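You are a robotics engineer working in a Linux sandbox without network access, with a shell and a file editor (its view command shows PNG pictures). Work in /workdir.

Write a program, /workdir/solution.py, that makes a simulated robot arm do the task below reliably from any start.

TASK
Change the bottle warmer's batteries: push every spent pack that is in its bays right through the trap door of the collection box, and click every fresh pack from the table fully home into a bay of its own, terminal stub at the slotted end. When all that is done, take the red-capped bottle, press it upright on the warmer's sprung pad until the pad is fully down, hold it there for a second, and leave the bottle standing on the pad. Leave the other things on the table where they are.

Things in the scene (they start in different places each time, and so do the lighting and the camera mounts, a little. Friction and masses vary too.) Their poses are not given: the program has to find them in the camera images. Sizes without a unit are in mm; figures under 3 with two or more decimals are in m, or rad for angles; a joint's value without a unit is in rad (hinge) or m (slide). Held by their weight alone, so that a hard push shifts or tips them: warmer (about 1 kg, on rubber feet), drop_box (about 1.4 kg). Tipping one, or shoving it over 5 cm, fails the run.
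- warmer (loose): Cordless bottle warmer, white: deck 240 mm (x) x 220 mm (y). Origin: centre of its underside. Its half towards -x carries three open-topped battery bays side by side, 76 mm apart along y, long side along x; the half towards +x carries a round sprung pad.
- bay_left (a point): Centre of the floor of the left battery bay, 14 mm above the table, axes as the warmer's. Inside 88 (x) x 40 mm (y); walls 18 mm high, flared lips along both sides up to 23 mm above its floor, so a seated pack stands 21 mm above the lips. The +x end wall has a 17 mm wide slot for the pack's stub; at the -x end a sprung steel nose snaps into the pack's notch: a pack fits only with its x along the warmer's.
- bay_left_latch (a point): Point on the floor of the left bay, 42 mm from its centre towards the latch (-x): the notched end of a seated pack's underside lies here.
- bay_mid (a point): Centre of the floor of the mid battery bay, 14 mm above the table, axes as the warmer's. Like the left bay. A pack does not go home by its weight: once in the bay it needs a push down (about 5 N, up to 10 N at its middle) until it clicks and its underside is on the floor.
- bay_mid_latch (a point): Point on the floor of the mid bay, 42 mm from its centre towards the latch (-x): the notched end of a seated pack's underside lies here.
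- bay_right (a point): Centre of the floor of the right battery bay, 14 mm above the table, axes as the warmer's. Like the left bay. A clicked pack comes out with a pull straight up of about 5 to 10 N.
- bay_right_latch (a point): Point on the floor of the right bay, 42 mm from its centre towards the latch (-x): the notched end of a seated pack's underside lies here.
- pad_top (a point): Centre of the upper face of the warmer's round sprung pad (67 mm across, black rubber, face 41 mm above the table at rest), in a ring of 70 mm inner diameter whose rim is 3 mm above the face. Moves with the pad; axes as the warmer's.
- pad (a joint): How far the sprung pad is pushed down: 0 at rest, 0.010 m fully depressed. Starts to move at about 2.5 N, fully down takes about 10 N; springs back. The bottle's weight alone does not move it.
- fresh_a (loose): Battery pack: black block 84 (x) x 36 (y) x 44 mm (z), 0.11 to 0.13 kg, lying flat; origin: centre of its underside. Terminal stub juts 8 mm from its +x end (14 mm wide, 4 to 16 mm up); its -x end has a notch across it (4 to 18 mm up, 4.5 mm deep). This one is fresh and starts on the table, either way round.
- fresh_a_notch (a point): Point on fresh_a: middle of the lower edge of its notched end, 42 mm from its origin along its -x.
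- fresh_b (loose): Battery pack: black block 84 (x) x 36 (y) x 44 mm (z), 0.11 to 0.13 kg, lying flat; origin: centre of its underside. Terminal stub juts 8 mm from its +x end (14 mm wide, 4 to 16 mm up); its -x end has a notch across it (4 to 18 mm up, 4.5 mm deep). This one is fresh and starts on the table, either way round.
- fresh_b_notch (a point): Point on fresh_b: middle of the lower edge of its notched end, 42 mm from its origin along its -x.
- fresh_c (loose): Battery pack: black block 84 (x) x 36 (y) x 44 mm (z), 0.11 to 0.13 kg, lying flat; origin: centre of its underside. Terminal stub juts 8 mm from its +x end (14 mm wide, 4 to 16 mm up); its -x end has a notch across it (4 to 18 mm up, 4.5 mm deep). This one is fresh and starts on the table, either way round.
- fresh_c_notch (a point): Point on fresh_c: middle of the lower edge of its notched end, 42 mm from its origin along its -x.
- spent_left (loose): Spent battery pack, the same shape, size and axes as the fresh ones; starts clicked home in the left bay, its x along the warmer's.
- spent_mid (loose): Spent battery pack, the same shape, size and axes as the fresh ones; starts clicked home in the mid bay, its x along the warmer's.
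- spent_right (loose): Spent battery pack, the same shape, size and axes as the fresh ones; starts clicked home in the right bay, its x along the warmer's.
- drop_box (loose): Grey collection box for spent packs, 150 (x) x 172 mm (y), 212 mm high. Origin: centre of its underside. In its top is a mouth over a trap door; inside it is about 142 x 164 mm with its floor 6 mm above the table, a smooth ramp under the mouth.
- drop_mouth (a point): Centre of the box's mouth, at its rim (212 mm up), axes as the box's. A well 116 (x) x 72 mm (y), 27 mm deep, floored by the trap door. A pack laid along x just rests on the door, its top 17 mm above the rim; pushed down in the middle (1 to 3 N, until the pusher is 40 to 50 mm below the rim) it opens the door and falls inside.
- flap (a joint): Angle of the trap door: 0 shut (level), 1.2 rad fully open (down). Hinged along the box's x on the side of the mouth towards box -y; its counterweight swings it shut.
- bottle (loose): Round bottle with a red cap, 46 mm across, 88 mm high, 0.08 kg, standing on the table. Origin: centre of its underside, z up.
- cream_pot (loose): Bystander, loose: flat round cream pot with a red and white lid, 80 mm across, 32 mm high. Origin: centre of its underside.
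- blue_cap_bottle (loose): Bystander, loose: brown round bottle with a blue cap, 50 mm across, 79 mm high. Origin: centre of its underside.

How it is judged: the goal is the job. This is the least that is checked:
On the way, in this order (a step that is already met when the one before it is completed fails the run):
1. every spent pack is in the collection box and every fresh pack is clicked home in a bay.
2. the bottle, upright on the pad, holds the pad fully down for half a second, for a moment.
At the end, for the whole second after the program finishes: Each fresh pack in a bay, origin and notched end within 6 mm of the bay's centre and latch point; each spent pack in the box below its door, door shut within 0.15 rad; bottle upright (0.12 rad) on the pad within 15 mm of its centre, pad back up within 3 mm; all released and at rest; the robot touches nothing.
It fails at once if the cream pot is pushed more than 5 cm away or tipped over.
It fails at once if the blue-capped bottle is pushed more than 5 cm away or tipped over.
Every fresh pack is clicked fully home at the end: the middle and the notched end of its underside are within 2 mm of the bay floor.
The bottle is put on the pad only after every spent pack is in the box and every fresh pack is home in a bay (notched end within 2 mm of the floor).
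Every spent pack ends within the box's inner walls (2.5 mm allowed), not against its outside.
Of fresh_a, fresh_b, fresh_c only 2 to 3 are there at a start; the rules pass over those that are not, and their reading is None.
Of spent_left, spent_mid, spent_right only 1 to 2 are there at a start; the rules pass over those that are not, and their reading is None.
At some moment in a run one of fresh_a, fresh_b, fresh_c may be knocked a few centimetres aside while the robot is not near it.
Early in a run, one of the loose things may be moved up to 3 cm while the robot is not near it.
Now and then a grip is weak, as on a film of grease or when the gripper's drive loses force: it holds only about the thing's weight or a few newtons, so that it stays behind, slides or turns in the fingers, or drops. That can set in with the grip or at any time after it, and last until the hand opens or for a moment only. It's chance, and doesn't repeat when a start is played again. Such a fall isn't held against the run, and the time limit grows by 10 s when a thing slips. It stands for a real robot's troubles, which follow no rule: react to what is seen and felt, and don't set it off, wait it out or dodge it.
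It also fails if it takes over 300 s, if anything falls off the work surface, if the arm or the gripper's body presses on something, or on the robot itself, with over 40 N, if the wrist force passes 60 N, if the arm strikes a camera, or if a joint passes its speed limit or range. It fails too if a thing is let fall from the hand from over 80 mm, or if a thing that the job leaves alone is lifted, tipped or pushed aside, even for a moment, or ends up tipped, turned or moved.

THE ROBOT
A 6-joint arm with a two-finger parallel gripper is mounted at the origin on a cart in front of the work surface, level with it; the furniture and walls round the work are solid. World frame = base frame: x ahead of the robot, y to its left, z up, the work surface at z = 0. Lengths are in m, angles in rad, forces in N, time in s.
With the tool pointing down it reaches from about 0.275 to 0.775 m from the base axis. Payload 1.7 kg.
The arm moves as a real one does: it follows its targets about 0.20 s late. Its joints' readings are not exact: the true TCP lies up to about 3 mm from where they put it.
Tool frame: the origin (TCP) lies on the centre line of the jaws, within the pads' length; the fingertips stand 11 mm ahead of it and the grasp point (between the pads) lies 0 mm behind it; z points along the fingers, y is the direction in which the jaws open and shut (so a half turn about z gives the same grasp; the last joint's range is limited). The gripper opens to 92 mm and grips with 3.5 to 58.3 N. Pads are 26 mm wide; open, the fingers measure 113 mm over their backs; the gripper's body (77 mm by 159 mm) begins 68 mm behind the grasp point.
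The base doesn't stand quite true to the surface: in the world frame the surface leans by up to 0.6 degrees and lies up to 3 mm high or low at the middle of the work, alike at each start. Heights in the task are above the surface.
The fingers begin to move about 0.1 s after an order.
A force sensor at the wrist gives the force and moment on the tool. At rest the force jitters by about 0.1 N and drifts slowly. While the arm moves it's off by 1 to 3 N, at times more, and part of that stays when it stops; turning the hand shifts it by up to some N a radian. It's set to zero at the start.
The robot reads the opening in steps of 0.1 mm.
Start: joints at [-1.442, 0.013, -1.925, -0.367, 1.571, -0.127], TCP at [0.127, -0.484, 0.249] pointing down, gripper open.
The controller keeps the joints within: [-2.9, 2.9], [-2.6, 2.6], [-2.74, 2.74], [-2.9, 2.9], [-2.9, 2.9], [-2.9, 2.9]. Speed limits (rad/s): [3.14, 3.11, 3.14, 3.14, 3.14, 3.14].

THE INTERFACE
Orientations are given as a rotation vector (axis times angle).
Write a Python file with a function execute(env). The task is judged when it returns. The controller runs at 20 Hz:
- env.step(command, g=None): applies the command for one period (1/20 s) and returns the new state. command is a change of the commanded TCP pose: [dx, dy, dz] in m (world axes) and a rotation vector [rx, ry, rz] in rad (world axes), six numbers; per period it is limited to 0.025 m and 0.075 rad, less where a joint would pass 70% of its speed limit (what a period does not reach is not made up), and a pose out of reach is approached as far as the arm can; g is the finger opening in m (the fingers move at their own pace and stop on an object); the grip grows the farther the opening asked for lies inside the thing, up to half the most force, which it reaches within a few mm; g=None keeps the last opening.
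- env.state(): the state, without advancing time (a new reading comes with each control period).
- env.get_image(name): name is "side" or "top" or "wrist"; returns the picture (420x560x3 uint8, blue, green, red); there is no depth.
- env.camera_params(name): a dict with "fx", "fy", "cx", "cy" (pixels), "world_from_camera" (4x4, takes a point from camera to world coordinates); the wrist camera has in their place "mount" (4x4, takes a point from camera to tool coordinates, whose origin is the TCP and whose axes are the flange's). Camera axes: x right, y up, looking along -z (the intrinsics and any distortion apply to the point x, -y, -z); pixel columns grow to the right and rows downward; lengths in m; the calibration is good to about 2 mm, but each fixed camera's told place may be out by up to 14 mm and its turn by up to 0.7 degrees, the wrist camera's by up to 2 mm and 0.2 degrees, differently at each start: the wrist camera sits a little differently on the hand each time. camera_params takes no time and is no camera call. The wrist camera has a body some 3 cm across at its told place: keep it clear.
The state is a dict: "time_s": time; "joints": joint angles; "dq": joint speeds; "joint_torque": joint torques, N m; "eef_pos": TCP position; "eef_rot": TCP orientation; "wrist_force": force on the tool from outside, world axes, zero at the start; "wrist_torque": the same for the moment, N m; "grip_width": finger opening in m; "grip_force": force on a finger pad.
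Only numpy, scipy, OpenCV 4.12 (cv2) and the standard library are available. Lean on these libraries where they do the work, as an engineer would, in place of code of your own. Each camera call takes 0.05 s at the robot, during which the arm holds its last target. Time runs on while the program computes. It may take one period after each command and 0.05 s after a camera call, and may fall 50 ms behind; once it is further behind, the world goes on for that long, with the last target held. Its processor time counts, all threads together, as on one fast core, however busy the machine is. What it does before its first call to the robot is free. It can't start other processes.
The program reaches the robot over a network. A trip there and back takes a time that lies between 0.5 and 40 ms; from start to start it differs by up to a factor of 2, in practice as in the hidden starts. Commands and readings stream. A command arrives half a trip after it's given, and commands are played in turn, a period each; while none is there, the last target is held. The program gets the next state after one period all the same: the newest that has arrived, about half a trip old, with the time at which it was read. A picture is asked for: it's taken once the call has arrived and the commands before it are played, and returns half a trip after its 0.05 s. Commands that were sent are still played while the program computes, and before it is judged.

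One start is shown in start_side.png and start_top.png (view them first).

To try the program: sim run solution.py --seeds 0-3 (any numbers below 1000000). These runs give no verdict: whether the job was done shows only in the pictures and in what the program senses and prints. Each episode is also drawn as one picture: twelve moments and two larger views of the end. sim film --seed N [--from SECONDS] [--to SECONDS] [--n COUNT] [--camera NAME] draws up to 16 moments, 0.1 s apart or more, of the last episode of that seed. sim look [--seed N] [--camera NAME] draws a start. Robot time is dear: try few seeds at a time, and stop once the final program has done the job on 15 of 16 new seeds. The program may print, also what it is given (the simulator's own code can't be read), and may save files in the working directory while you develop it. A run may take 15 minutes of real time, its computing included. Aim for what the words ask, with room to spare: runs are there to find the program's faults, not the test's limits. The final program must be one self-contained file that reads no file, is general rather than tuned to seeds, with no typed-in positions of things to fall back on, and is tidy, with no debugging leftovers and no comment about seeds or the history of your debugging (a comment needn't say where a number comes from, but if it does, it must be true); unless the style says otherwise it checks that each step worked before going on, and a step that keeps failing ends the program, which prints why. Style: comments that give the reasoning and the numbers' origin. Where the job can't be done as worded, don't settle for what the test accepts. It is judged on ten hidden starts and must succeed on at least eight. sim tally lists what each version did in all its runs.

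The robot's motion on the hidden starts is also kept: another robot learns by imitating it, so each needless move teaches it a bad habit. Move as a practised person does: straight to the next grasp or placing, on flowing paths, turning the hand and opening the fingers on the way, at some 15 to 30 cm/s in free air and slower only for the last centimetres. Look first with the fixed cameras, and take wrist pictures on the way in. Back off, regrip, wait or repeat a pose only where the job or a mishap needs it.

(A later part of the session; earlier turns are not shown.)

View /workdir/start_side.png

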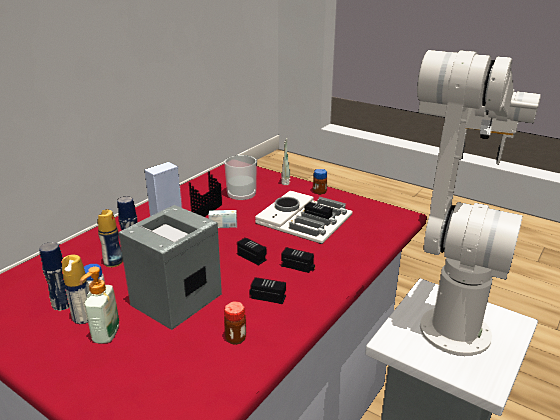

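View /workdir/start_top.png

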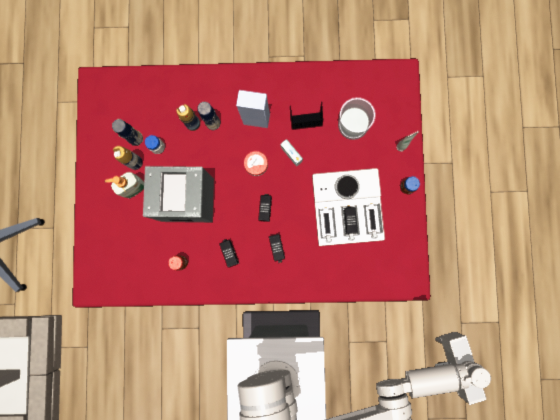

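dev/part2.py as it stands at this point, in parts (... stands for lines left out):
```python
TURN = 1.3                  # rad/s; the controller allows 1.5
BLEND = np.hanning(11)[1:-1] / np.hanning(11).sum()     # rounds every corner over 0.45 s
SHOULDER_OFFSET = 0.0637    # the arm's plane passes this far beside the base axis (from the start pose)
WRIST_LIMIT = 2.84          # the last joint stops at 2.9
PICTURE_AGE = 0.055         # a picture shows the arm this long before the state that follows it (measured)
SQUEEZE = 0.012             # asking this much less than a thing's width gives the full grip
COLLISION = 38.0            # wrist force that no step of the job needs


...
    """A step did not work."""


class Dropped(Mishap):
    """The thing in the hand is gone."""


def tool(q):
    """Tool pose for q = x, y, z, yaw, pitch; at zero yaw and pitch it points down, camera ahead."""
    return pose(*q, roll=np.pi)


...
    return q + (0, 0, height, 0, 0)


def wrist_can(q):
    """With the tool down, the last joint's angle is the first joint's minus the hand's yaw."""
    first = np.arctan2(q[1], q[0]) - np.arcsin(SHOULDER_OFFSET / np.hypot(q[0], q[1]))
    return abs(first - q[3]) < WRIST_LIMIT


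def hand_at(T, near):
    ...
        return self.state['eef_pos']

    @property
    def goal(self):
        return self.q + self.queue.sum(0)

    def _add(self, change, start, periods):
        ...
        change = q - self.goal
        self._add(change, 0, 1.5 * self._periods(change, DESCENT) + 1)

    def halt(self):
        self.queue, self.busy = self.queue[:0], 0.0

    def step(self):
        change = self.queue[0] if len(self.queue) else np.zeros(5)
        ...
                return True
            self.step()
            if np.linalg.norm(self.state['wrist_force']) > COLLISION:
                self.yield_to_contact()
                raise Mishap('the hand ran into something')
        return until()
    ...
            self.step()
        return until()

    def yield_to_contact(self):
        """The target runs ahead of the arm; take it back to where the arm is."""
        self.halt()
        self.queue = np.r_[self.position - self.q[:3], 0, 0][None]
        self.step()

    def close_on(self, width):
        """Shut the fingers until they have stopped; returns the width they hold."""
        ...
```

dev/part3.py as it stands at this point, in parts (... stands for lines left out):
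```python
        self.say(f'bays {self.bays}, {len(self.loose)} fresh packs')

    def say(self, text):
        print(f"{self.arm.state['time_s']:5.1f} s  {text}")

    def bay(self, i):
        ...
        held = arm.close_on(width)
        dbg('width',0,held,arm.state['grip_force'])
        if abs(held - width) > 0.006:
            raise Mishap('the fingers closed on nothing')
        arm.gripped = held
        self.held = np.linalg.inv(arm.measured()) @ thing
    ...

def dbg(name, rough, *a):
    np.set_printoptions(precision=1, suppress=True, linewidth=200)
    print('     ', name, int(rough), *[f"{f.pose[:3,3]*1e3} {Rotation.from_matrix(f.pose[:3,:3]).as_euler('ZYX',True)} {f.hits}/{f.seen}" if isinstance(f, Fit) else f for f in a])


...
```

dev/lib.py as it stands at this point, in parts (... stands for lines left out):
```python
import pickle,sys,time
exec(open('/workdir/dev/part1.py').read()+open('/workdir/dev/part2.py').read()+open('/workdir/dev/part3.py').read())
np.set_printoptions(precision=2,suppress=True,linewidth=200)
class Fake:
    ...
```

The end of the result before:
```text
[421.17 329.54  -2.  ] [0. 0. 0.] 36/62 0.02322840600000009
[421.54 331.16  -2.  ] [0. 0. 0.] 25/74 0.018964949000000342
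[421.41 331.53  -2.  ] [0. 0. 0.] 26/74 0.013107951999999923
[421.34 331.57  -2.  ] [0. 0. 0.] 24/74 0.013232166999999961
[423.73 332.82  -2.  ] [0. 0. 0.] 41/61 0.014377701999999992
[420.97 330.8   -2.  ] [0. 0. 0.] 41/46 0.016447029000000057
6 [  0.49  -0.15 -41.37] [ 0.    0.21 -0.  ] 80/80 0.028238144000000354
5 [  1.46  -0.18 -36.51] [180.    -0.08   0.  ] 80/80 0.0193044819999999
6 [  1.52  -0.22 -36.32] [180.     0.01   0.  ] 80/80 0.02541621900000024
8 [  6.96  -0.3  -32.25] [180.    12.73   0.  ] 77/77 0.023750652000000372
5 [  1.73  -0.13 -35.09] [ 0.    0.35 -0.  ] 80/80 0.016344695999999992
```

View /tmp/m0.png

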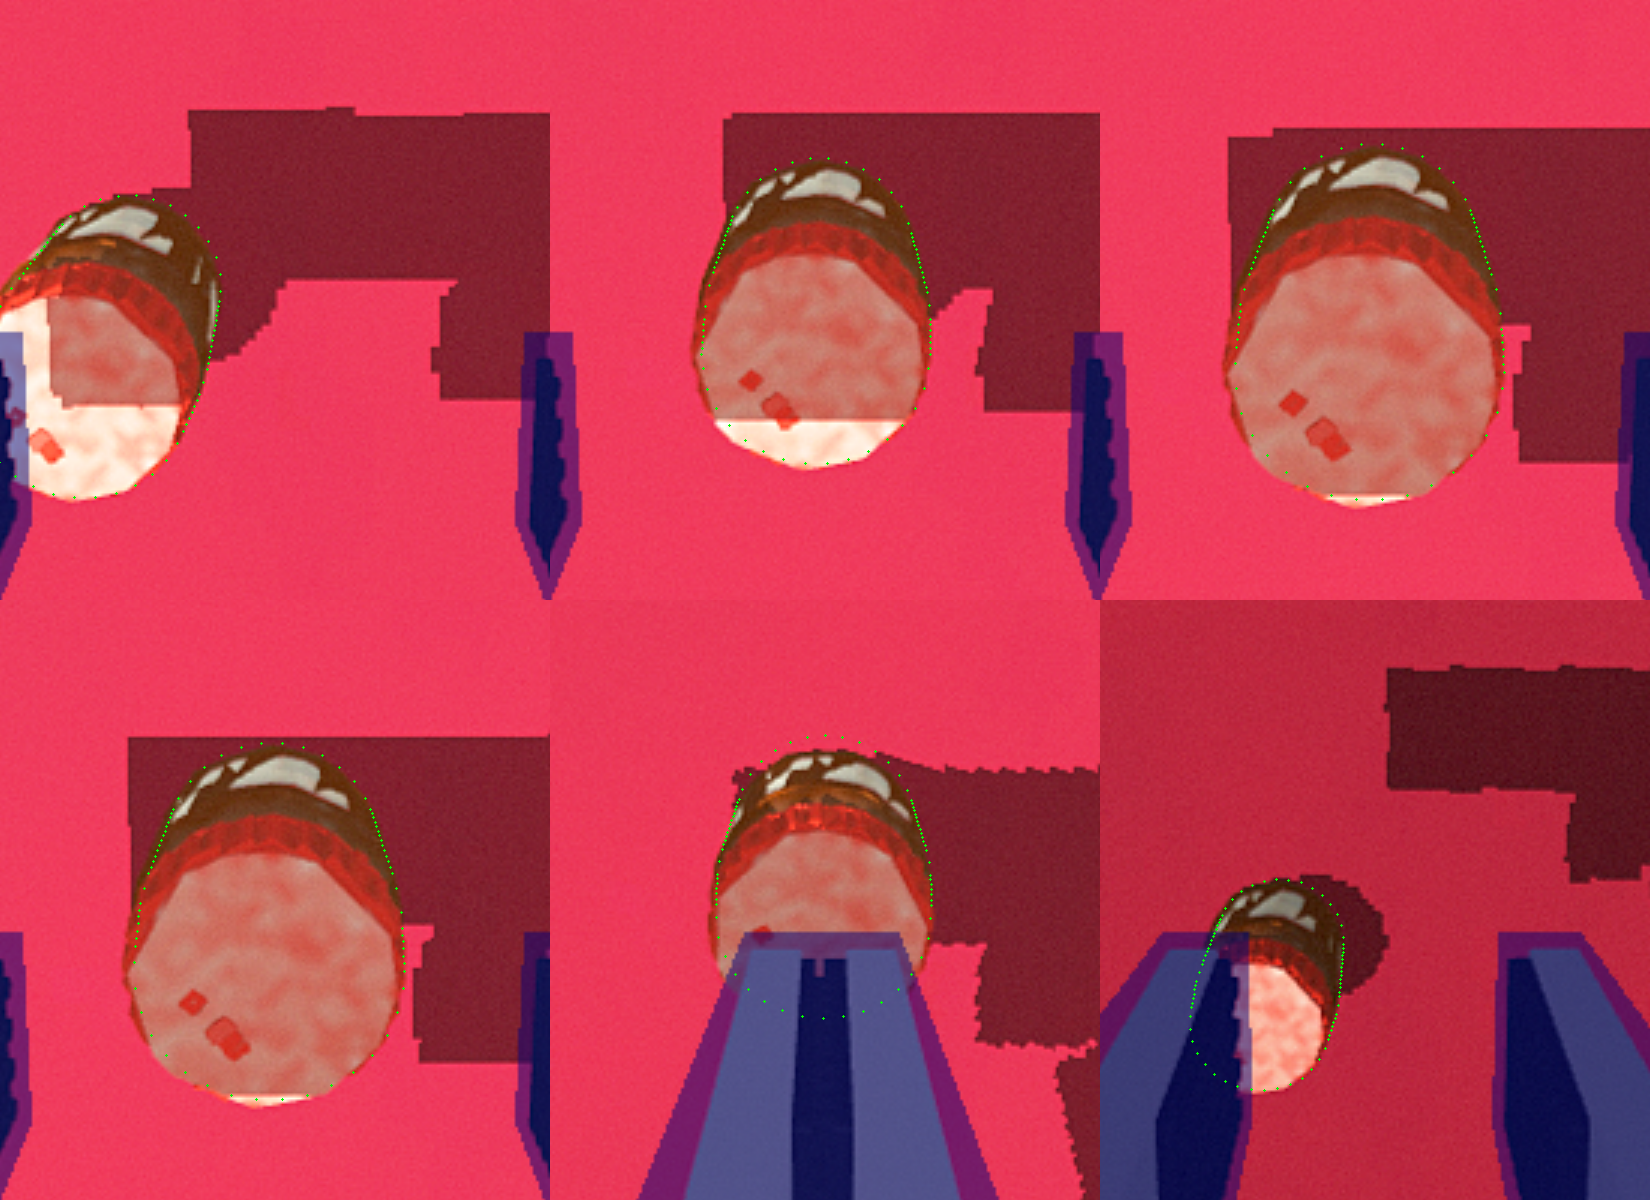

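```bash
cd /workdir/dev; python3 - <<'E'
s=open('part1.py').read()
def rep(a,b):
    global s
    assert a in s,a
    s=s.replace(a,b)
rep("< 1.2)).sum())","< 0.6 * reach)).sum())")
rep("CAP_RADIUS = 0.021","CAP_RADIUS = 0.0215")
rep("(0.003, BOTTLE_WIDTH / 2), (0.060,","(0.006, BOTTLE_WIDTH / 2), (0.060,")
rep("""def bottle_model(view, T):
    return edges(view.outline(T, BOTTLE_BODY)[0], WARM, 0.004)
""","""def bottle_model(view, T, step=0.004, on_table=True):
    corners, _ = view.outline(T, BOTTLE_BODY)
    return edges(corners, WARM, step) if on_table else edges(corners[::-1], GREY, step)
""")
rep("""    corners = np.asarray(corners, float)
    rows = []
    for a, b in zip(corners, np.roll(corners, -1, 0)[:None if closed else -1]):
        length = np.linalg.norm(b - a)
        n = max(1, round(length / step))
        along = (np.arange(n)[:, None] + 0.5) / n
        rows.append(np.hstack([a + along * (b - a), np.tile([*(b - a) / length, channel], (n, 1))]))
    return np.vstack(rows)
""","""    \"\"\"Samples about `step` apart along a polygon.\"\"\"
    corners = np.vstack([corners, corners[0]]) if closed else np.array(corners)
    sides = np.diff(corners, axis=0)
    lengths = np.linalg.norm(sides, axis=1)
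    counts = np.maximum(1, np.round(lengths / step).astype(int))
    side = np.repeat(np.arange(len(sides)), counts)
    along = np.concatenate([(np.arange(n) + 0.5) / n for n in counts])[:, None]
    return np.c_[corners[side] + along * sides[side], sides[side] / lengths[side, None], np.full(len(side), channel)]
""")
rep("(X, Y, YAW), (5, 5))","(X, Y, YAW), (5, 4))")
open('part1.py','w').write(s)
s=open('part2.py').read()
rep("""def wrist_can(q):
    \"\"\"With the tool down, the last joint's angle is the first joint's minus the hand's yaw.\"\"\"
    first = np.arctan2(q[1], q[0]) - np.arcsin(SHOULDER_OFFSET / np.hypot(q[0], q[1]))
    return abs(first - q[3]) < WRIST_LIMIT
""","""def backed(q, distance):
    \"\"\"q drawn back along the fingers.\"\"\"
    return q - np.r_[tool(q)[:3, 2] * distance, 0, 0]


def wrist_can(q):
    \"\"\"With the tool down, the last joint's angle is the first joint's minus the hand's yaw.

    That is only roughly so for a leaning hand, which therefore keeps well inside the limits.
    \"\"\"
    x, y = backed(q, WRIST_HEIGHT)[:2]
    radius, leaning = np.hypot(x, y), abs(q[4]) > 0.4
    if not (0.36 < radius < 0.68 if leaning else in_reach((x, y))):
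        return False
    return abs(np.arctan2(y, x) - np.arcsin(SHOULDER_OFFSET / radius) - q[3]) < (2.0 if leaning else WRIST_LIMIT)
""")
rep("WRIST_LIMIT =","WRIST_HEIGHT = 0.25         # rough distance from the TCP back to the wrist joints\nWRIST_LIMIT =")
rep("""class Dropped(Mishap):
    \"\"\"The thing in the hand is gone.\"\"\"
""","""class Dropped(Mishap):
    \"\"\"The thing in the hand is gone.\"\"\"


class NotSeen(Mishap):
    \"\"\"The wrist camera does not find a thing where it should be.\"\"\"
""")
rep("""    def yield_to_contact(self):
        \"\"\"The target runs ahead of the arm; take it back to where the arm is.\"\"\"
        self.halt()
        self.queue = np.r_[self.position - self.q[:3], 0, 0][None]
        self.step()
""","""    def stop(self, lean=0.0):
        \"\"\"The target runs ahead of the arm: take it back to the arm, or to `lean` below it.\"\"\"
        back = self.position - (0, 0, lean) - self.q[:3]
        steps = int(np.linalg.norm(back) / 0.015) + 1
        self.queue, self.busy = np.tile(np.r_[back / steps, 0, 0], (steps, 1)), 0.0
        for _ in range(steps):
            self.step()

    def descend(self, force, zero=None):
        \"\"\"Play the plan until the hand is pushed up with `force`; True if it was.\"\"\"
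        zero = self.push if zero is None else zero

        def felt():
            return self.push - zero > force

        if not (self.run(felt) or self.wait(0.2, felt)):
            return False
        self.stop(force / STIFFNESS)
        return True
""")
rep("                self.yield_to_contact()","                self.stop()")
rep("""    @property
    def goal(self):""","""    @property
    def push(self):
        return self.state['wrist_force'][2]

    @property
    def goal(self):""")
rep("COLLISION =","STIFFNESS = 5000.0          # N/m between the target and an arm that is held up (measured)\nCOLLISION =")
rep("""    def halt(self):
        self.queue, self.busy = self.queue[:0], 0.0
""","""    def brake(self):
        \"\"\"Drop the plan and come to rest within a few periods.\"\"\"
        self.queue, self.busy = self.queue[:1] * np.linspace(0.8, 0.2, 4)[:, None] if len(self.queue) else self.queue, 0.0
        self.run()
""")
open('part2.py','w').write(s)
E
cat > part3.py <<'E'


# ================================================================ the job
SPENT, FRESH, BOTTLE = 'spent pack', 'fresh pack', 'bottle'
CARRY = 0.080           # underside of whatever travels: 22 mm above a seated pack
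MARGIN = 0.022          # the same room over the box and the bottle
FIRM = 15.0             # a sound grip reads 29 N
TRIES = 6
# Points on the open hand in the tool frame: fingers, body, camera and wrist.
HAND = np.vstack([block((-0.013, 0.013), (-0.045, 0.045), (0.0, -0.04)),
                  block((-0.039, 0, 0.039), (-0.08, -0.04, 0, 0.04, 0.08), (-0.068, -0.11, -0.15)),
                  block((0.05, 0.085), (-0.02, 0.02), (-0.135, -0.165)),
                  block((-0.05, 0.05), (-0.05, 0.05), (-0.2, -0.25, -0.3))])


@dataclass(eq=False)
class Thing:
    """A pack or the bottle."""
    kind: str
    pose: np.ndarray
    lost: bool = False      # it fell, and its pose is no more than a guess
    askew: bool = False     # it was found fallen on the warmer or the box

    @property
    def size(self):
        return np.array([BOTTLE_WIDTH, BOTTLE_WIDTH, BOTTLE_HEIGHT]) if self.kind == BOTTLE else PACK

    @property
    def centre(self):
        return apply(self.pose, (0, 0, self.size[2] / 2))

    @property
    def upright(self):
        return self.pose[2, 2] > 0.8

    def lying(self):
        """A frame under the thing as it lies, z up and x along its longer side, and its size in it."""
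        up = int(np.argmax(np.abs(self.pose[2, :3])))
        along, across = sorted({0, 1, 2} - {up}, key=lambda k: -self.size[k])
        x, z = self.pose[:3, along], self.pose[:3, up] * np.sign(self.pose[2, up])
        if self.kind == BOTTLE and up != 2:     # round: it has no face to lie on
            along, across, up, x = 2, 0, 1, self.pose[:3, 2]
            z = np.cross(x, np.cross((0, 0, 1), x))
            z /= np.linalg.norm(z)
        F = pose(*self.centre - z * self.size[up] / 2)
        F[:3, :3] = np.c_[x, np.cross(z, x), z]
        return F, self.size[[along, across, up]]

    def grasp(self, near):
        """The q, of yaw nearest to `near`, that takes it from above across its shorter side."""
        F, size = self.lying()
        # A pack's 15 mm leaves the tips 6 mm above the bay's lips when it is home. The bottle is
        # taken by its cap, or below its axis if it has fallen over.
        depth = 0.015 if self.kind != BOTTLE else 0.019 if self.upright else 0.032
        grasps = [hand_at(F @ pose(z=size[2] - depth + TIP, yaw=a, roll=np.pi), near) for a in (0, np.pi)]
        q = min(grasps, key=lambda q: abs(q[3] - near))
        if self.kind == BOTTLE and self.upright:
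            q[3] = near
        if abs(q[4]) < 0.04:
            q[4] = 0.0
        return q

    def outline(self, view, T, step, on_table):
        return (bottle_model if self.kind == BOTTLE else pack_model)(view, T, step, on_table)


class Job:
    def __init__(self, env):
        self.arm = Arm(env)
        view = self.arm.overhead()
        fits = (*find_warmer_and_box(view), find_bottle(view))
        for name, fit in zip(('warmer', 'box', 'bottle'), fits):
            if not (fit and fit.good(16, 0.5)):
                raise Mishap(f'the top camera does not find the {name}')
        self.warmer, self.box, self.bottle = fits[0].pose, fits[1].pose, Thing(BOTTLE, fits[2].pose)
        self.bays = [Thing(SPENT, self.bay(i)) if bay_is_filled(view, self.warmer, i) else None for i in range(3)]
        fresh = [Thing(FRESH, T) for T in find_packs(view, self.warmer, self.box)]
        self.todo = [pack for pack in self.bays if pack] + fresh
        self.say(f'{len(self.todo) - len(fresh)} spent and {len(fresh)} fresh packs')
        if not 2 <= len(fresh) <= 3:
            raise Mishap('there should be two or three fresh packs')
        self.held = None        # pose of the thing in the hand, in the tool frame
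        self.door_clear = True

        # Everything else that stands on the table, in case something has to be set down.
        self.first_view, self.table = view, table_mask(view)
        clutter = opened(self.table & (view.planes[GREY] > 0.7), 3)
        for T, corners in [(self.warmer, block((-0.13, 0.13), (-0.12, 0.12), (0, 0.06))), (self.box, BOX_BODY * 1.1),
                           (self.bottle.pose, BOTTLE_BODY * 1.3)] + [(pack.pose, PACK_BODY * 1.4) for pack in fresh]:
            view.paint(clutter, T, corners, 0)
        self.clutter = cv2.dilate(clutter, np.ones((11, 11), np.uint8))

    def say(self, text):
        print(f"{self.arm.state['time_s']:5.1f} s  {text}")

    def bay(self, i):
        return self.warmer @ pose(BAY_X, BAY_Y[i], BAY_FLOOR)

    def on_table(self, point):
        return outside(self.warmer, WARMER, point) > 0 and outside(self.box, BOX, point) > 0

    def others(self, thing):
        return [other for other in {*self.todo, *self.bays, self.bottle} if other and other is not thing]

    def heights(self, points, thing):
        """How high everything but `thing` stands within 15 mm of each point."""
        # The bystanders within reach are under 90 mm high; the cans and bottles behind are taller.
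        tall = np.where(np.hypot(points[:, 0], points[:, 1]) < REACH[1], 0.09, 0.26)
        height = tall * self.first_view.sample(self.clutter, points * (1, 1, 0))
        solids = [(self.box, BOX), (self.warmer, (*WARMER, PAD_Z))] + [other.lying() for other in self.others(thing)]
        for T, size in solids:
            height = np.maximum(height, (outside(T, size, points) < 0.015) * (T[2, 3] + size[2]))
        return height

    def room_for(self, q, thing):
        points = apply(tool(q), HAND)
        return bool(np.all(points[:, 2] > self.heights(points, thing) + 0.008))

    def free_spots(self, thing):
        """Points on bare table with 70 mm of room all round, the nearest to the thing first."""
        grid = block(*[np.arange(-0.65, 0.66, 0.025)] * 2, [0.0])
        grid = grid[np.abs(np.hypot(grid[:, 0], grid[:, 1]) - 0.5) < 0.17]
        round_it = np.vstack([circle(0, 0, 0, radius)[::2] for radius in (0.02, 0.055)])
        points = (grid[:, None] + round_it).reshape(-1, 3)
        inland = cv2.erode(self.table.astype(np.uint8), np.ones((15, 15), np.uint8))
        bare = (self.heights(points, thing) == 0) & (self.first_view.sample(inland, points) > 0)
        return sorted(grid[bare.reshape(len(grid), -1).all(1)], key=lambda spot: gap(spot, thing.centre))

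    # ------------------------------------------------------------ looking
    def survey(self):
        """A top picture while the fingers work: has anything been knocked, is the trap door clear?"""
        view = self.arm.overhead()
        loose = [pack for pack in self.todo if pack.kind == FRESH and self.on_table(pack.centre)]
        found = list(find_packs(view, self.warmer, self.box))
        gaps = np.array([[gap(pack.centre, T[:, 3]) for T in found] for pack in loose]).reshape(len(loose), len(found))
        for i, j in zip(*linear_sum_assignment(gaps)):
            if gaps[i, j] < 0.09:
                loose[i].pose = found[j]
        bottle = find_bottle(view)
        if bottle and bottle.good(20) and gap(bottle.pose[:, 3], self.bottle.centre) < 0.09:
            self.bottle.pose = bottle.pose
        box, _ = view.search([(box_model(view, self.box), self.box)], 0.045)
        fit = view.fit(box_model(view, box), box, (X, Y, YAW), (3, 2))
        if fit.good(60):
            self.box = fit.pose
            self.see_door(view)

    def see_door(self, view):
        """Shut and clear, the white door shows no black: no pack and no gap."""
        door = apply(self.box, block(np.linspace(-0.04, 0.04, 12), np.linspace(-0.018, 0.018, 7), [DOOR_Z]))
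        lid = apply(self.box, block(np.linspace(-0.04, 0.04, 12), (-0.06, 0.06), [BOX[2]]))
        door, lid = (view.sample(view.planes[BRIGHT], p)[view.sample(view.clear, p) > 0] for p in (door, lid))
        self.door_clear = len(door) > 20 and len(lid) > 0 and np.mean(door < 0.4 * np.median(lid)) < 0.1
        dbg('door',0,self.door_clear,np.percentile(door,10),np.median(lid))

    def see_warmer(self, view, rough):
        model = warmer_model([i for i in range(3) if not self.bays[i]])
        T = self.warmer
        if rough:
            T, _ = view.search([(model[::2], turned(T, a)) for a in (-0.1, -0.05, 0, 0.05, 0.1)], 0.051)
            T = view.fit(model, T, (X, Y, YAW), (8, 5)).pose
        fit = view.fit(model, T, (X, Y, Z, YAW), (4, 3, 2))
        dbg('warmer',rough,fit)
        if not fit.good(25, 0.5):
            return False
        for pack in filter(None, self.bays):
            pack.pose = fit.pose @ np.linalg.inv(self.warmer) @ pack.pose
        self.warmer = fit.pose
        return True

    def see_box(self, view, rough):
        T = self.box
        if rough:
            T, _ = view.search([(box_model(view, U), U) for U in (turned(T, a) for a in (-0.08, 0, 0.08))], 0.052, 0.004)
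        fit = view.fit(box_model(view, T), T, (X, Y, Z, YAW), (10, 6, 4))
        dbg('box',rough,fit)
        if fit.good(20, 0.5):
            self.box = fit.pose
        return fit.good(20, 0.5)

    def see_stripes(self, view, T):
        """Fit an upright pack near T by its stripes, allowing for a pitch and a slide along itself."""
        axes, top = T[:3, :3], apply(T, (0, 0, PACK[2]))
        fit = view.fit(STRIPES, T, (X, Y, Z, PITCH, YAW), (4, 3, 3, 2, 2), axes)
        if not fit.good(66, 0.85):      # any three stripes match 60 of the 80 samples
            poses = [swung(T, axes[:, 1] * a, top) for a in np.arange(-0.6, 0.61, 0.1)]
            T, _ = view.search([(STRIPES, U) for U in poses], 0.015, 0.0015, axes.T[[X, Z]])
            again = view.fit(STRIPES, T, (X, Y, Z, PITCH, YAW), (5, 4, 3, 3, 2, 2), axes)
            fit = max(fit, again, key=lambda fit: fit.hits)
        return fit if fit.good(62) else None

    def see_thing(self, view, thing, rough):
        """Refine the pose of a pack or the bottle that is about to be picked up."""
        if thing in self.bays:
            if not self.see_warmer(view, rough):
                return False
            return True
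        T, on_table = thing.pose, self.on_table(thing.centre)
        striped = thing.kind != BOTTLE and thing.upright
        if striped and not on_table and not thing.askew:
            fit = self.see_stripes(view, T)
            dbg('in bay',rough,fit)
            thing.pose = fit.pose if fit else T
            return bool(fit)
        round_ = thing.kind == BOTTLE and thing.upright
        free = (X, Y) if round_ else (X, Y, YAW)
        if rough and not thing.askew:
            poses = [swung(T, (0, 0, a), thing.centre) for a in ([0] if round_ else np.arange(-0.6, 0.61, 0.15))]
            T, _ = view.search([(thing.outline(view, U, 0.008, on_table), U) for U in poses], 0.056, 0.004)
        fit = view.fit(thing.outline(view, T, 0.003, on_table), T, free, (8, 6, 5))
        if striped and on_table:
            T = view.fit(STRIPES, fit.pose, (X, Y, Z, YAW), (3, 3, 2, 2)).pose
            ends = [view.fit(pack_model(view, U, 0.001), U, (X, Y), (3,)) for U in (T, turned(T, np.pi))]
            stripes = view.fit(STRIPES, T, (X, Y, Z), (2,))
            dbg('pack',rough,fit,stripes,*ends)
            if not stripes.good(30):
                return False
            fit.pose = turned(T, np.pi) if ends[1].score > ends[0].score else T
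        else: dbg(thing.kind,rough,fit)
        if fit.good(25, 0.4 if thing.askew else 0.6):
            thing.pose = fit.pose
            return True
        return False

    def see_held(self, view, thing):
        """Measure how a pack sits in the fingers, and keep the thing out of the other fits."""
        fit = thing.kind != BOTTLE and thing.upright and self.see_stripes(view, view.tool @ self.held)
        if fit:
            self.held = np.linalg.inv(view.tool) @ fit.pose
            dbg('held',0,Fit(pose(roll=np.pi)@self.held,fit.hits,fit.seen))
        body = BOTTLE_BODY if thing.kind == BOTTLE else np.vstack([PACK_BODY, PACK_STUB])
        view.paint(view.clear, view.tool @ self.held, body * (1.1, 1.1, 1), 0)
        return bool(fit)

    # ------------------------------------------------------------ moving
    def travel(self, q, thing=None):
        """Plan the shortest way to q that keeps the hand, and the thing in it, over everything."""
        arm, hang = self.arm, TIP + 0.004
        if arm.gripped:
            hang = max(hang, -apply(pose(yaw=arm.goal[3], pitch=arm.goal[4], roll=np.pi) @ self.held,
                                    BOTTLE_BODY if thing.kind == BOTTLE else PACK_BODY)[:, 2].min())
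        start = arm.goal
        start[2] = max(start[2], CARRY - 0.01 + hang)
        if start[2] > arm.goal[2]:
            arm.line(start, RISE)
        s = np.linspace(0, 1, 41)
        path = start + s[:, None] * (q - start)
        # Within 60 mm of the box the fingers or their load may be over it, within 110 mm the hand's body.
        to_box = outside(self.box, BOX, path[:, :3])
        floor = np.select([to_box < 0.06, to_box < 0.11], [BOX[2] + hang + MARGIN, BOX[2] - 0.068 + MARGIN], 0)
        if thing is not self.bottle:
            near = np.linalg.norm(path[:, :2] - self.bottle.centre[:2], axis=1) < 0.08
            floor = np.maximum(floor, near * (BOTTLE_HEIGHT + hang + MARGIN))
        path[1:-1, 2] = np.maximum(path[:, 2], floor)[1:-1]
        # A string pulled taut over that profile is its convex hull.
        taut = ConvexHull(np.vstack([np.c_[s, path[:, 2]], (0.5, -1)])).vertices
        for i in sorted(taut)[1:-1]:
            arm.line(path[i], CRUISE)

    def approach(self, thing, target, see, hover, gate, opening=None):
        """Fly in towards target(), correcting it from wrist pictures, as far as `gate` short of it.

        The path bends down at `hover` short of it. see(view, rough) updates what target() rests on.
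        """
        arm = self.arm
        if gap(arm.goal, backed(target(), gate)) > 0.025 or abs(arm.goal[3] - target()[3]) > 0.4:
            self.travel(backed(target(), hover), thing)
        arm.line(backed(target(), gate), DESCENT)
        if opening:     # the fingers stay as they are until they are out of the box's mouth
            arm.run(lambda: arm.position[2] > BOX[2] + 0.02 or outside(self.box, BOX, arm.position) > 0)
            arm.opening = opening

        def within(distance, angle):
            now = hand_at(arm.measured(), arm.goal[3])
            return (gap(now, arm.goal) < distance and now[2] < arm.goal[2] + 0.1 + distance / 2
                    and np.linalg.norm((now - arm.goal)[3:]) < angle)

        arm.run(lambda: within(0.06, 0.4))
        seen = see(arm.look(), True)
        arm.steer(backed(target(), gate))
        arm.run(lambda: arm.busy == 0 and within(0.004, 0.05))
        for _ in range(3):
            seen = see(arm.look(), not seen)
            change = backed(target(), gate) - arm.goal
            dbg('change',0,change*1e3)
            if not wrist_can(target()):
                raise Mishap('the wrist does not turn that far')
            arm.steer(arm.goal + change)
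            if seen and np.hypot(*change[:2]) < 0.005 and np.linalg.norm(change[3:]) < 0.06:
                return
            arm.run()
        raise NotSeen('the wrist camera does not find what it is heading for')

    def grip(self, thing, q, width):
        """From the gate, go down round the thing and close on it."""
        arm = self.arm
        arm.line(q, 0.08 if self.room_for(q, thing) and not thing.askew and abs(q[4]) < 0.4 else 0.025)
        if arm.descend(9.0) and not thing.askew:
            arm.line(backed(q, 0.04), DESCENT)
            arm.run()
            raise NotSeen('the fingers came down on something')
        opening = arm.opening
        for _ in range(3):
            held = arm.close_on(width - 0.008 * thing.askew)
            if abs(held - width) > (0.02 if thing.askew else 0.006) or arm.state['grip_force'] < 1:
                arm.release(opening)
                raise NotSeen('the fingers closed on nothing')
            self.held = np.linalg.inv(arm.measured()) @ thing.pose
            if abs(q[4]) < 0.4:
                self.see_held(arm.look(), thing)
            if thing in self.bays:
                self.survey()
            dbg('width',0,held,arm.state['grip_force'])
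            if arm.state['grip_force'] > FIRM:
                arm.gripped = held
                return
            self.say('the grip is weak; taking hold again')
            arm.release(opening)
        raise Mishap('the grip stays weak')

    def pick(self, thing, yaw):
        width = thing.lying()[1][1]
        self.approach(thing, lambda: thing.grasp(yaw), lambda view, rough: self.see_thing(view, thing, rough),
                      0.08, 0.034, width + (0.034 if thing.askew else 0.022))
        self.grip(thing, thing.grasp(yaw), width)

    def yaws_to_pick(self, thing):
        """Hand yaws that can take the thing: those with room for the hand first, then the nearest."""
        here = self.arm.goal[3]
        turn = 0.2 if thing.kind == BOTTLE and thing.upright else np.pi
        options = filter(wrist_can, (thing.grasp(here + a) for a in np.arange(-2 * np.pi, 6.3, turn)))
        ranked = sorted(options, key=lambda q: (not self.room_for(q, thing), abs(q[3] - here)))
        if not ranked:
            raise Mishap('it is out of reach')
        return [q[3] for q in ranked]

    def hand_for(self, T, held):
        """The q that brings a held thing to T, or None if the wrist does not turn that far."""
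        options = (hand_at(T @ np.linalg.inv(held), near) for near in (0, -np.pi, np.pi))
        return next(filter(wrist_can, options), None)

    # ------------------------------------------------------------ mishaps
    def set_down(self, thing, T=None):
        """Lower the held thing to the table by touch, at T or else as it is at the nearest free spot."""
        arm = self.arm
        thing.pose = tool(arm.goal) @ self.held
        if T is None:
            F, _ = thing.lying()
            q = next((q for q in (np.r_[spot + arm.goal[:3] - F[:3, 3], arm.goal[3:]] for spot in self.free_spots(thing))
                      if wrist_can(q) and self.room_for(q, thing)), None)
        else:
            q = self.hand_for(T, self.held)
        if q is None:
            raise Mishap('there is no room to set it down')
        self.travel(raised(q, 0.07), thing)
        arm.line(raised(q, 0.02 if thing.askew else 0.008), DESCENT)
        arm.run()
        arm.line(raised(q, -0.015 if thing.askew else -0.006), 0.025)
        arm.descend(4.0)
        thing.pose = arm.measured() @ self.held
        arm.release(min(arm.gripped + 0.022, 0.092))
        arm.line(backed(arm.goal, 0.06), DESCENT)
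        arm.run(lambda: arm.busy == 0)
        thing.lost, thing.askew = thing.askew or T is None, False

    def find(self, thing):
        """Find a thing that fell: from above, try every way it can lie, on the table and off it."""
        arm, guess = self.arm, thing.centre
        if thing.kind != BOTTLE:
            strays = [T[:3, 3] for T in find_packs(arm.overhead(), self.warmer, self.box)
                      if all(gap(T[:, 3], other.centre) > 0.045 for other in self.others(thing))]
            guess = min(strays, key=lambda point: gap(point, guess), default=guess)
        arm.opening = 0.092
        # From 50 mm short of it, the thing shows above the fingers in the picture.
        height = 0.31 if outside(self.box, BOX, guess) < 0.1 else 0.22
        radius = np.clip(np.hypot(*guess[:2]) - 0.05, 0.33, 0.68)
        heading = np.arctan2(guess[1], guess[0])
        self.travel(np.r_[radius * np.cos(heading), radius * np.sin(heading), height, heading, 0])
        arm.run()
        arm.wait(0.3)
        view = arm.look()
        for other in self.others(thing):
            view.paint(view.clear, other.pose, (BOTTLE_BODY if other.kind == BOTTLE else PACK_BODY) * (1.1, 1.2, 1), 0)
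        levels = [0.0] + [0.03] * int(outside(self.warmer, WARMER, guess) < 0.1) + [BOX[2]] * int(outside(self.box, BOX, guess) < 0.06)
        fits = [fit for level in levels for fit in self.lying_fits(view, thing, guess, level)]
        dbg('find',0,*sorted(fits,key=lambda f:-f.score)[:3])
        best = max(fits, key=lambda fit: fit.score, default=None)
        if not (best and best.good(40)):
            thing.pose = pose(*guess - thing.centre) @ thing.pose
            raise NotSeen(f'the fallen {thing.kind} is not in sight')
        thing.pose, thing.lost = best.pose, False
        thing.askew = not self.on_table(thing.centre)

    def lying_fits(self, view, thing, guess, level):
        on_table, size = level == 0, thing.size
        if thing.kind == BOTTLE:
            ways = [pose(), pose(pitch=np.pi / 2)]
        else:
            ways = [pose(), pose(roll=np.pi / 2), pose(pitch=-np.pi / 2), pose(roll=np.pi), pose(roll=-np.pi / 2)]

        def lay(way, x, y, yaw):
            return pose(x, y, level + np.abs(way[2, :3]) @ size / 2, yaw) @ way @ pose(z=-size[2] / 2)

        # The first three ways cover the shapes; the others differ from them only in the stub.
        tries = [(way, yaw) for way in ways[:3] for yaw in np.arange(0, np.pi, 0.17)]
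        poses = [lay(way, *guess[:2], yaw) for way, yaw in tries]
        T, i = view.search([(thing.outline(view, U, 0.008, on_table), U) for U in poses], 0.15, 0.005)
        centre = apply(T, (0, 0, size[2] / 2))
        for way, half_turn in itertools.product(ways, (0, np.pi)):
            T = lay(way, *centre[:2], tries[i][1] + half_turn)
            T = view.fit(thing.outline(view, T, 0.004, on_table), T, (X, Y, YAW), (10, 6)).pose
            if not on_table:
                T = view.fit(thing.outline(view, T, 0.004, on_table), T, (X, Y, Z, YAW), (5, 4, 4)).pose
            model = thing.outline(view, T, 0.002, on_table)
            if thing.kind != BOTTLE and way is ways[0]:
                model = np.vstack([model, STRIPES])
            fit = view.fit(model, T, (X, Y, YAW), (4, 3) if on_table and thing.kind != BOTTLE else (5, 5))
            found = Thing(thing.kind, fit.pose)
            if self.on_table(found.centre) == on_table and self.has_its_colour(view, found):
                yield fit

    @staticmethod
    def has_its_colour(view, thing):
        """A pack is black at both ends; the bottle's cap is red, and redder than its foot."""
        if thing.kind != BOTTLE:
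            points = apply(thing.pose, block((-0.03, -0.022, 0.022, 0.03), (-0.01, 0, 0.01), [PACK[2] / 2]))
            return (np.median(view.sample(view.planes[GREY], points)) > 0.75
                    and np.percentile(view.sample(view.planes[BRIGHT], points), 75) < 90)
        cap, foot = (np.median(view.sample(view.planes[GREY], apply(thing.pose, circle(0, 0, z, 0.008))))
                     for z in (BOTTLE_HEIGHT - 0.01, 0.015))
        return cap < 0.9 and (thing.upright or cap < foot)

    def quarter_turn(self, thing):
        """Take a fallen thing with the hand leaning 45 degrees one way; set it down leaning the other."""
        arm = self.arm
        plan = self.plan_quarter_turn(thing)
        if plan is None:        # no room to lean the hand here: first move it to where there is
            yaw = self.yaws_to_pick(thing)[0]
            F, _ = thing.lying()
            held = np.linalg.inv(tool(thing.grasp(yaw))) @ thing.pose
            for spot, a in itertools.product(self.free_spots(thing)[::4], (0, 0.8, -0.8, 1.6, -1.6, 2.4, -2.4)):
                T = pose(*spot, yaw_of(F) + a) @ np.linalg.inv(F) @ thing.pose
                if self.hand_for(T, held) is not None and self.plan_quarter_turn(thing, T):
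                    self.pick(thing, yaw)
                    return self.set_down(thing, T)
            raise Mishap('there is no room to turn it over')
        in_thing, width, T = plan

        def target():
            return hand_at(thing.pose @ in_thing, 0.0)

        self.approach(thing, target, lambda view, rough: self.see_thing(view, thing, False), 0.11, 0.05, min(width + 0.03, 0.092))
        self.grip(thing, target(), width)
        self.set_down(thing, T)

    def plan_quarter_turn(self, thing, start=None):
        """The leaning grasp in the thing's frame, its width and where to set it down; None if cramped."""
        start = thing.pose if start is None else start
        centre, axes = apply(start, (0, 0, thing.size[2] / 2)), start[:3, :3]
        up = np.array([0.0, 0.0, 1.0])
        # The face that is to come up: its top or, if it lies upside down, either side on the way there.
        for side in [axes[:, 2]] if axes[2, 2] > -0.8 else [axes[:, 1], -axes[:, 1]]:
            heading = np.arctan2(side[1], side[0])
            side = np.array([np.cos(heading), np.sin(heading), 0])
            if thing.kind == BOTTLE:        # on its axis, just above its middle
                width, high, point = BOTTLE_WIDTH, BOTTLE_HEIGHT, centre + 0.008 * side + 0.003 * up
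            else:                           # 12 mm in from the upper edge, which keeps the tips 4 mm off the stub
                width, high, low = (np.abs(axis @ axes) @ PACK for axis in (np.cross(up, side), side, up))
                point = centre + side * (high / 2 - 0.0085) + up * (low / 2 - 0.0085)
            for q in (np.r_[point, wrap(heading), np.pi / 4], np.r_[point, wrap(heading + np.pi), -np.pi / 4]):
                if not (wrist_can(q) and self.room_for(q, thing) and self.room_for(backed(q, 0.05), thing)):
                    continue
                held = np.linalg.inv(tool(q)) @ start
                stood = swung(start, np.cross(side, up) * np.pi / 2, centre)
                for spot, a in itertools.product([centre] + self.free_spots(thing)[::6], (0, 0.7, -0.7, 1.4, -1.4)):
                    T = pose(*spot[:2], high / 2, a) @ pose(*-centre) @ stood
                    end = self.hand_for(T, held)
                    if end is not None and self.room_for(end, thing):
                        return np.linalg.inv(held), width, T
        return None

    def persist(self, step, thing):
        """Do a step, putting right what goes wrong on the way."""
        arm = self.arm
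        for _ in range(TRIES):
            try:
                if arm.gripped:
                    self.set_down(thing)
                return step(thing)
            except Mishap as mishap:
                self.say(f'{thing.kind}: {mishap}')
                if isinstance(mishap, Dropped):
                    fell_from = arm.measured() @ self.held
                    arm.opening = min(arm.opening + 0.034, 0.092)
                    # If it has barely left its place, it has most likely stayed behind.
                    if np.linalg.norm(fell_from[:3, 3] - thing.pose[:3, 3]) > 0.04:
                        self.leave_bay(thing)
                        thing.pose, thing.lost = fell_from, True
                elif isinstance(mishap, NotSeen) and not arm.gripped and thing not in self.bays:
                    thing.lost = True
                arm.brake()
        raise Mishap(f'the {thing.kind} failed {TRIES} times')

    def leave_bay(self, pack):
        self.bays = [None if other is pack else other for other in self.bays]

    def make_ready(self, thing):
        """After a fall, find the thing and get it to lie as its step needs it."""
        for _ in range(8):
            if thing.lost:
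                self.find(thing)
            size = thing.lying()[1]
            if thing.kind == SPENT and size[2] < 0.05:      # the box takes it on any long face
                return
            if thing.askew:
                self.pick(thing, self.yaws_to_pick(thing)[0])
                self.set_down(thing)
            elif thing.upright:
                return
            else:
                self.quarter_turn(thing)
        raise Mishap('it will not stand upright')

    # ------------------------------------------------------------ the steps
    def discard(self, pack):
        arm = self.arm
        if not (pack.lost and self.over_mouth(pack)):
            self.make_ready(pack)
        if not self.over_mouth(pack):
            self.pick(pack, self.yaws_to_pick(pack)[0])
            if pack in self.bays:       # gently past the latch, so that the warmer stays put
                arm.line(raised(arm.goal, 0.012), 0.04)
            self.lay_on_door(pack)
        self.push_door()
        self.leave_bay(pack)
        self.todo.remove(pack)
        self.say('pushed a spent pack through the door')

    def over_mouth(self, pack):
        return outside(self.box, (0.03, 0.03), pack.centre) == 0

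    def lay_on_door(self, pack):
        arm = self.arm
        yaw = wrap(yaw_of(self.box), np.pi)

        def target():
            q = np.r_[0, 0, 0, yaw + wrap(yaw_of(self.box) - yaw, np.pi), 0]
            body = apply(tool(q) @ self.held, PACK_BODY)
            q[:3] = apply(self.box, (0, 0, DOOR_Z + 0.001)) - (*body.mean(0)[:2], body[:, 2].min())
            return q

        def see(view, rough):
            self.leave_bay(pack)
            self.see_held(view, pack)
            return self.see_box(view, rough)

        self.approach(pack, target, see, 0.052, 0.036)
        arm.line(target(), 0.07)
        arm.descend(6.0)
        pack.pose = arm.measured() @ self.held
        arm.release(arm.gripped + 0.008)

    def push_door(self):
        """Push down the middle of the mouth with shut fingers, to 50 mm below the rim."""
        arm = self.arm
        above = np.r_[apply(self.box, (0, 0, DOOR_Z + PACK[2] + 0.008 + TIP)), wrap(yaw_of(self.box), np.pi), 0]
        if gap(arm.goal, above) > 0.03:
            self.travel(raised(above, 0.015))
        arm.line(above, DESCENT)
        arm.run(lambda: gap(arm.position, above) < 0.01 and arm.position[2] > above[2] - 0.005)
        arm.opening = 0.0
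        arm.wait(0.6, lambda: arm.state['grip_width'] < 0.04)
        bottom = raised(above, BOX[2] - 0.050 - (DOOR_Z + PACK[2] + 0.008))
        arm.line(bottom, 0.06)
        blocked = arm.descend(12.0)
        arm.line(raised(above, 0.002), RISE)
        arm.run(lambda: arm.busy == 0)
        if blocked:
            raise Mishap('the pack does not go through the door')

    def clear_door(self, _):
        """The top camera saw black in the mouth: look closer and push again if need be."""
        arm = self.arm
        self.travel(np.r_[apply(self.box, (0, 0, BOX[2] + 0.08)), wrap(yaw_of(self.box), np.pi), 0])
        arm.run(lambda: arm.position[2] > BOX[2] + 0.02)
        arm.opening = 0.092
        arm.run()
        arm.wait(0.3)
        view = arm.look()
        self.see_box(view, True)
        self.see_door(view)
        if not self.door_clear:
            self.push_door()
            raise Mishap('the trap door was not clear')

    def plan_bays(self):
        """Pair fresh packs with bays for the least turning of the hand: {pack: (pick yaw, bay)}.

        A pack that lies the wrong way round needs a half turn, which the wrist cannot always
        finish at the bay nearest the middle of the table.
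        """
        packs = [pack for pack in self.todo if pack.kind == FRESH]
        bays = [i for i in range(3) if not (self.bays[i] and self.bays[i].kind == FRESH)]
        cost, yaws = np.full((len(packs), len(bays)), 100.0), {}
        for a, pack in enumerate(packs):
            grasps = [pack.grasp(yaw) for yaw in self.yaws_to_pick(pack)]
            roomy = [q for q in grasps if self.room_for(q, pack)] or grasps
            for b, i in enumerate(bays):
                yaws[a, b] = roomy[0][3]
                for q in roomy:
                    end = self.hand_for(self.bay(i), np.linalg.inv(tool(q)) @ pack.pose)
                    if end is not None:
                        effort = abs(q[3] - self.arm.goal[3]) + abs(end[3] - q[3]) + gap(q, end)
                        if effort < cost[a, b]:
                            cost[a, b], yaws[a, b] = effort, q[3]
        return {packs[a]: (yaws[a, b], bays[b]) for a, b in zip(*linear_sum_assignment(cost))}

    def install(self, pack):
        for _ in range(2):
            self.make_ready(pack)
            yaw, planned = self.plan_bays()[pack]
            self.pick(pack, yaw)
            # The wrist camera has the last word on which end the stub is.
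            empty = sorted((i for i in range(3) if not self.bays[i]), key=lambda i: i != planned)
            for i in empty:
                if self.hand_for(self.bay(i), self.held) is not None:
                    return self.seat(pack, i)
            self.say('the wrist cannot turn this pack far enough in one go')
            self.set_down(pack, pose(*self.free_spots(pack)[0], yaw_of(pack.pose) + 1.0))
        raise Mishap('it fits no bay that the wrist can reach')

    def seat(self, pack, i):
        arm = self.arm
        yaw = self.hand_for(self.bay(i), self.held)[3]

        def target():
            return hand_at(self.bay(i) @ np.linalg.inv(self.held), yaw)

        def see(view, rough):
            return all([self.see_held(view, pack), self.see_warmer(view, rough)])

        def upward(q, height):
            return raised(q, height)

        self.approach(pack, target, see, CARRY - BAY_FLOOR, 0.034)
        home = target()
        # Slow from just above the walls, and 4 mm on past home: the latch gives at up to 10 N.
        arm.line(raised(home, BAY_WALL - BAY_FLOOR + 0.003), CAREFUL)
        arm.line(raised(home, -0.004), PRESS)
        pressed = arm.descend(13.0)
        view = arm.look()
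        seen = self.see_held(view, pack)
        pack.pose = view.tool @ self.held
        ends = apply(np.linalg.inv(self.bay(i)) @ pack.pose, [(-0.042, 0, 0), (0.042, 0, 0)])
        dbg('seat',pressed,ends.ravel()*1e3,arm.state['wrist_force'],(arm.position[2]-home[2])*1e3)
        arm.stop()
        arm.release(PACK[1] + 0.022)
        # The latch holds a pack that has not clicked some 15 mm up, far more than the camera errs.
        if not (seen and ends[:, 2].max() < 0.003):
            raise Mishap('it has not clicked home')
        self.bays[i] = pack
        self.todo.remove(pack)
        self.survey()
        self.say('clicked a fresh pack home')

    def warm(self, bottle):
        arm = self.arm
        self.make_ready(bottle)
        self.pick(bottle, self.yaws_to_pick(bottle)[0])
        # The bottle is round: keep the hand's yaw, as far as the wrist allows at the pad.
        heading = np.arctan2(self.warmer[1, 3], self.warmer[0, 3])
        yaw = np.clip(arm.goal[3], heading - 2.4, heading + 2.4)
        grip_height = (tool(arm.goal)[:3, :3] @ -self.held[:3, 3])[2]

        def target():
            return np.r_[apply(self.warmer, (PAD_X, 0, PAD_Z + grip_height)), yaw, 0]

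        def see(view, rough):
            self.see_held(view, bottle)
            return self.see_warmer(view, rough)

        self.approach(bottle, target, see, 0.05, 0.028)
        rest = target()
        for _ in range(3):
            held_down = self.press_pad(rest)
            bottle.pose = self.warmer @ pose(PAD_X, 0, PAD_Z)
            arm.line(np.r_[rest[:2], arm.position[2] + PAD_TRAVEL, rest[3:]], CAREFUL)
            arm.run()
            arm.wait(0.15)
            arm.release(BOTTLE_WIDTH + 0.022)
            if held_down:
                break
            self.say('the bottle slid in the fingers; taking hold again')
            self.grip(bottle, rest, BOTTLE_WIDTH)
        else:
            raise Mishap('the pad does not go down')
        arm.line(raised(rest, 0.07), DESCENT)
        arm.run()
        view = arm.look()
        cap = view.sample(view.planes[GREY], apply(bottle.pose, circle(0, 0, BOTTLE_HEIGHT, CAP_RADIUS - 0.008)))
        dbg('cap',0,np.percentile(cap,[10,50,90])*10)
        if np.mean(cap < 0.95) < 0.9:
            raise NotSeen('it does not stand on the pad')
        self.say('the bottle stands on the pad')

    def press_pad(self, rest):
        """Hold the pad down with 17 N, against the 10 N it needs, for a full second."""
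        arm = self.arm
        zero = arm.push
        arm.line(rest, CAREFUL)
        arm.line(raised(rest, -PAD_TRAVEL - 0.008), PRESS)
        if not arm.descend(14.0, zero):
            return False
        steady = 0
        for _ in range(50):
            force = arm.push - zero
            steady = steady + 1 if force > 13.0 else 0
            if steady > 1.1 / DT:
                dbg('pad',0,force,(arm.position[2]-rest[2])*1e3)
                return True
            # An eighth of the error per period: the arm answers five periods late.
            arm.queue = np.array([[0, 0, np.clip((force - 17.0) / STIFFNESS / 8, -2e-4, 2e-4), 0, 0]])
            arm.step()
        return False

    def run(self):
        """Spent and fresh packs take turns, so that the hand is never empty between box and warmer."""
        while self.todo or not self.door_clear:
            spent = [pack for pack in self.todo if pack.kind == SPENT]
            if not self.door_clear:
                self.persist(self.clear_door, Thing(SPENT, self.box))
            if spent:
                self.persist(self.discard, min(spent, key=lambda pack: gap(pack.centre, self.arm.goal)))
            ready = [pack for pack, (_, i) in self.plan_bays().items() if not self.bays[i]]
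            if ready:
                self.persist(self.install, min(ready, key=lambda pack: gap(pack.centre, self.arm.goal)))
        self.persist(self.warm, self.bottle)


def dbg(name, rough, *a):
    np.set_printoptions(precision=1, suppress=True, linewidth=200)
    print('     ', name, int(rough), *[f"{f.pose[:3,3]*1e3} {Rotation.from_matrix(f.pose[:3,:3]).as_euler('ZYX',True)} {f.hits}/{f.seen}" if isinstance(f, Fit) else f for f in a])


def execute(env):
    try:
        Job(env).run()
    except Mishap as mishap:
        print(f'Stopped: {mishap}')
E
sed -i 's/    def fit(self, model, T, free/    def fit(self, model, T, free/' part1.py
python3 - <<'E'
s=open('/workdir/dev/part1.py').read()
a="""        uv = self.project(points).astype(np.float32)[None]
        return cv2.remap(plane, uv, None, cv2.INTER_LINEAR)[0]
"""
assert a in s
s=s.replace(a,"""        return map_coordinates(plane, self.project(points).T[::-1], order=1)
""").replace("from scipy.optimize","from scipy.ndimage import map_coordinates\nfrom scipy.optimize")
open('/workdir/dev/part1.py','w').write(s)
E
cat part1.py part2.py part3.py rec.py > ../try.py; cd ..; time sim run try.py --seeds 0
```

```text
seed 0: ran (48.58 s, 0.34 s of it while the program computed)
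  peaks (forces smoothed over 0.04 s; joint_speed as a share of its limit): {'wrist_N': 29.99, 'joint_speed': 0.36}
  printed:
      0.1 s  1 spent and 2 fresh packs
          warmer 1 [ 559.3 -260.8    2.8] [-11.6   0.    0. ] 101/101
          warmer 0 [ 560.  -260.     1.9] [-11.4   0.    0. ] 109/112
          change 0 [ 0.9  0.5 -1.   3.5  0. ]
          held 0 [  0.3  -0.1 -39. ] [-0.1 -0.2  0. ] 80/80
          door 0 True 248.0 211.24066
          width 0 0.035805000000000003 29.139192402362823
          held 0 [  0.1  -0.1 -39.3] [-0.  -0.1  0. ] 80/80
          box 1 [643.  293.7  -2.7] [3.8 0.  0. ] 36/40
          held 0 [  0.4  -0.1 -38.9] [ 0.  -0.3  0. ] 80/80
          box 0 [643.8 295.2  -2.1] [3.8 0.  0. ] 39/43
          change 0 [ 0.5  1.5  0.4 -0.1  0. ]
     12.0 s  spent pack: the pack does not go through the door
     15.1 s  pushed a spent pack through the door
          pack 1 [446.6 129.1   0. ] [168.2   0.    0. ] 85/86 [446.7 129.4  -1.8] [166.8   0.    0. ] 54/54 [446.4 128.5  -1.8] [166.8   0.    0. ] 205/258 [446.5 128.5  -1.8] [-13.2   0.    0. ] 188/279
          pack 0 [446.8 129.8  -1.8] [166.9   0.    0. ] 108/108 [447.1 129.8  -1. ] [166.7   0.    0. ] 80/80 [447.2 129.8  -1. ] [166.7   0.    0. ] 265/322 [447.2 129.8  -1. ] [-13.3   0.    0. ] 250/356
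          change 0 [ 0.4  0.4  0.8 -1.3  0. ]
          held 0 [ -0.4  -0.2 -41.6] [180.   0.   0.] 80/80
          width 0 0.035805000000000003 29.15032535791397
          held 0 [ -0.2  -0.2 -41.4] [179.9   0.    0. ] 80/80
          warmer 1 [ 558.3 -257.5    4.7] [-11.7   0.    0. ] 86/94
          held 0 [ -0.7  -0.2 -41.8] [180.   -0.3   0. ] 80/80
          warmer 0 [ 558.2 -259.3    2.9] [-12.1   0.    0. ] 104/106
          change 0 [-0.1 -1.5 -1.2 -8.1 -5.8]
          held 0 [ -0.5  -0.2 -41.4] [-180.    -0.2    0. ] 80/80
          seat 1 [-41.   -0.7  -0.   43.   -0.6   0.4] [-3.3  0.3 17.4] -0.34528985183050753
          door 0 True 249.0 214.62372
     24.7 s  clicked a fresh pack home
          pack 1 [450.4   6.8   0. ] [-4.2  0.   0. ] 107/107 [450.4   7.   -0.3] [-3.7  0.   0. ] 80/80 [450.4   6.9  -0.3] [-3.7  0.   0. ] 259/321 [450.5   7.   -0.3] [176.3   0.    0. ] 226/300
          pack 0 [449.8   7.1  -0.3] [-3.4  0.   0. ] 119/119 [450.3   7.1  -0. ] [-3.4  0.   0. ] 80/80 [450.1   7.2  -0. ] [-3.4  0.   0. ] 274/356 [450.2   7.2  -0. ] [176.6   0.    0. ] 229/322
          change 0 [-0.1  0.1  0.3  4.7  0. ]
          held 0 [  0.2  -0.1 -41. ] [-0.1 -0.3 -0. ] 80/80
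          width 0 0.035805000000000003 29.1464701294899
          held 0 [ -0.1  -0.2 -41.2] [ 0.1 -0.1 -0. ] 80/80
          warmer 1 [ 557.1 -257.4    1.5] [-12.   0.   0.] 52/53
          held 0 [ -0.1  -0.2 -41.1] [ 0.1 -0.1 -0. ] 80/80
          warmer 0 [ 556.7 -259.     2.4] [-11.7   0.    0. ] 51/61
          change 0 [-0.9 -1.8  0.8  5.3 -0.5]
          held 0 [ -0.3  -0.1 -41.1] [ 0.   0.2 -0. ] 80/80
          seat 1 [-41.1  -0.4  -0.3  42.9  -0.5  -0.3] [-14.4   6.1  25.9] -0.3502891892016233
          door 0 True 249.0 214.08195
     34.2 s  clicked a fresh pack home
          bottle 1 [422.1 329.1   0. ] [0. 0. 0.] 81/81
          bottle 0 [422.4 331.8   0. ] [0. 0. 0.] 101/101
          change 0 [ 0.2  2.7  0.   0.  -0. ]
          width 0 0.043995 29.155013859272003
          warmer 1 [ 555.5 -257.4    2.5] [-11.7   0.    0. ] 98/100
          warmer 0 [ 556.7 -258.8    2.1] [-11.8   0.    0. ] 67/70
          change 0 [ 1.2 -1.6 -0.4  0.   0. ]
          pad 0 16.675531026826768 -4.961336659925694
          cap 0 [5.6 7.1 7.6]
     47.0 s  the bottle stands on the pad
    /workdir/data/r_19980566.pkl
seed 0 drawn, picture: /workdir/pics/film_21_0.png
1 run

real	1m22.112s
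user	0m0.042s
sys	0m0.004s
```

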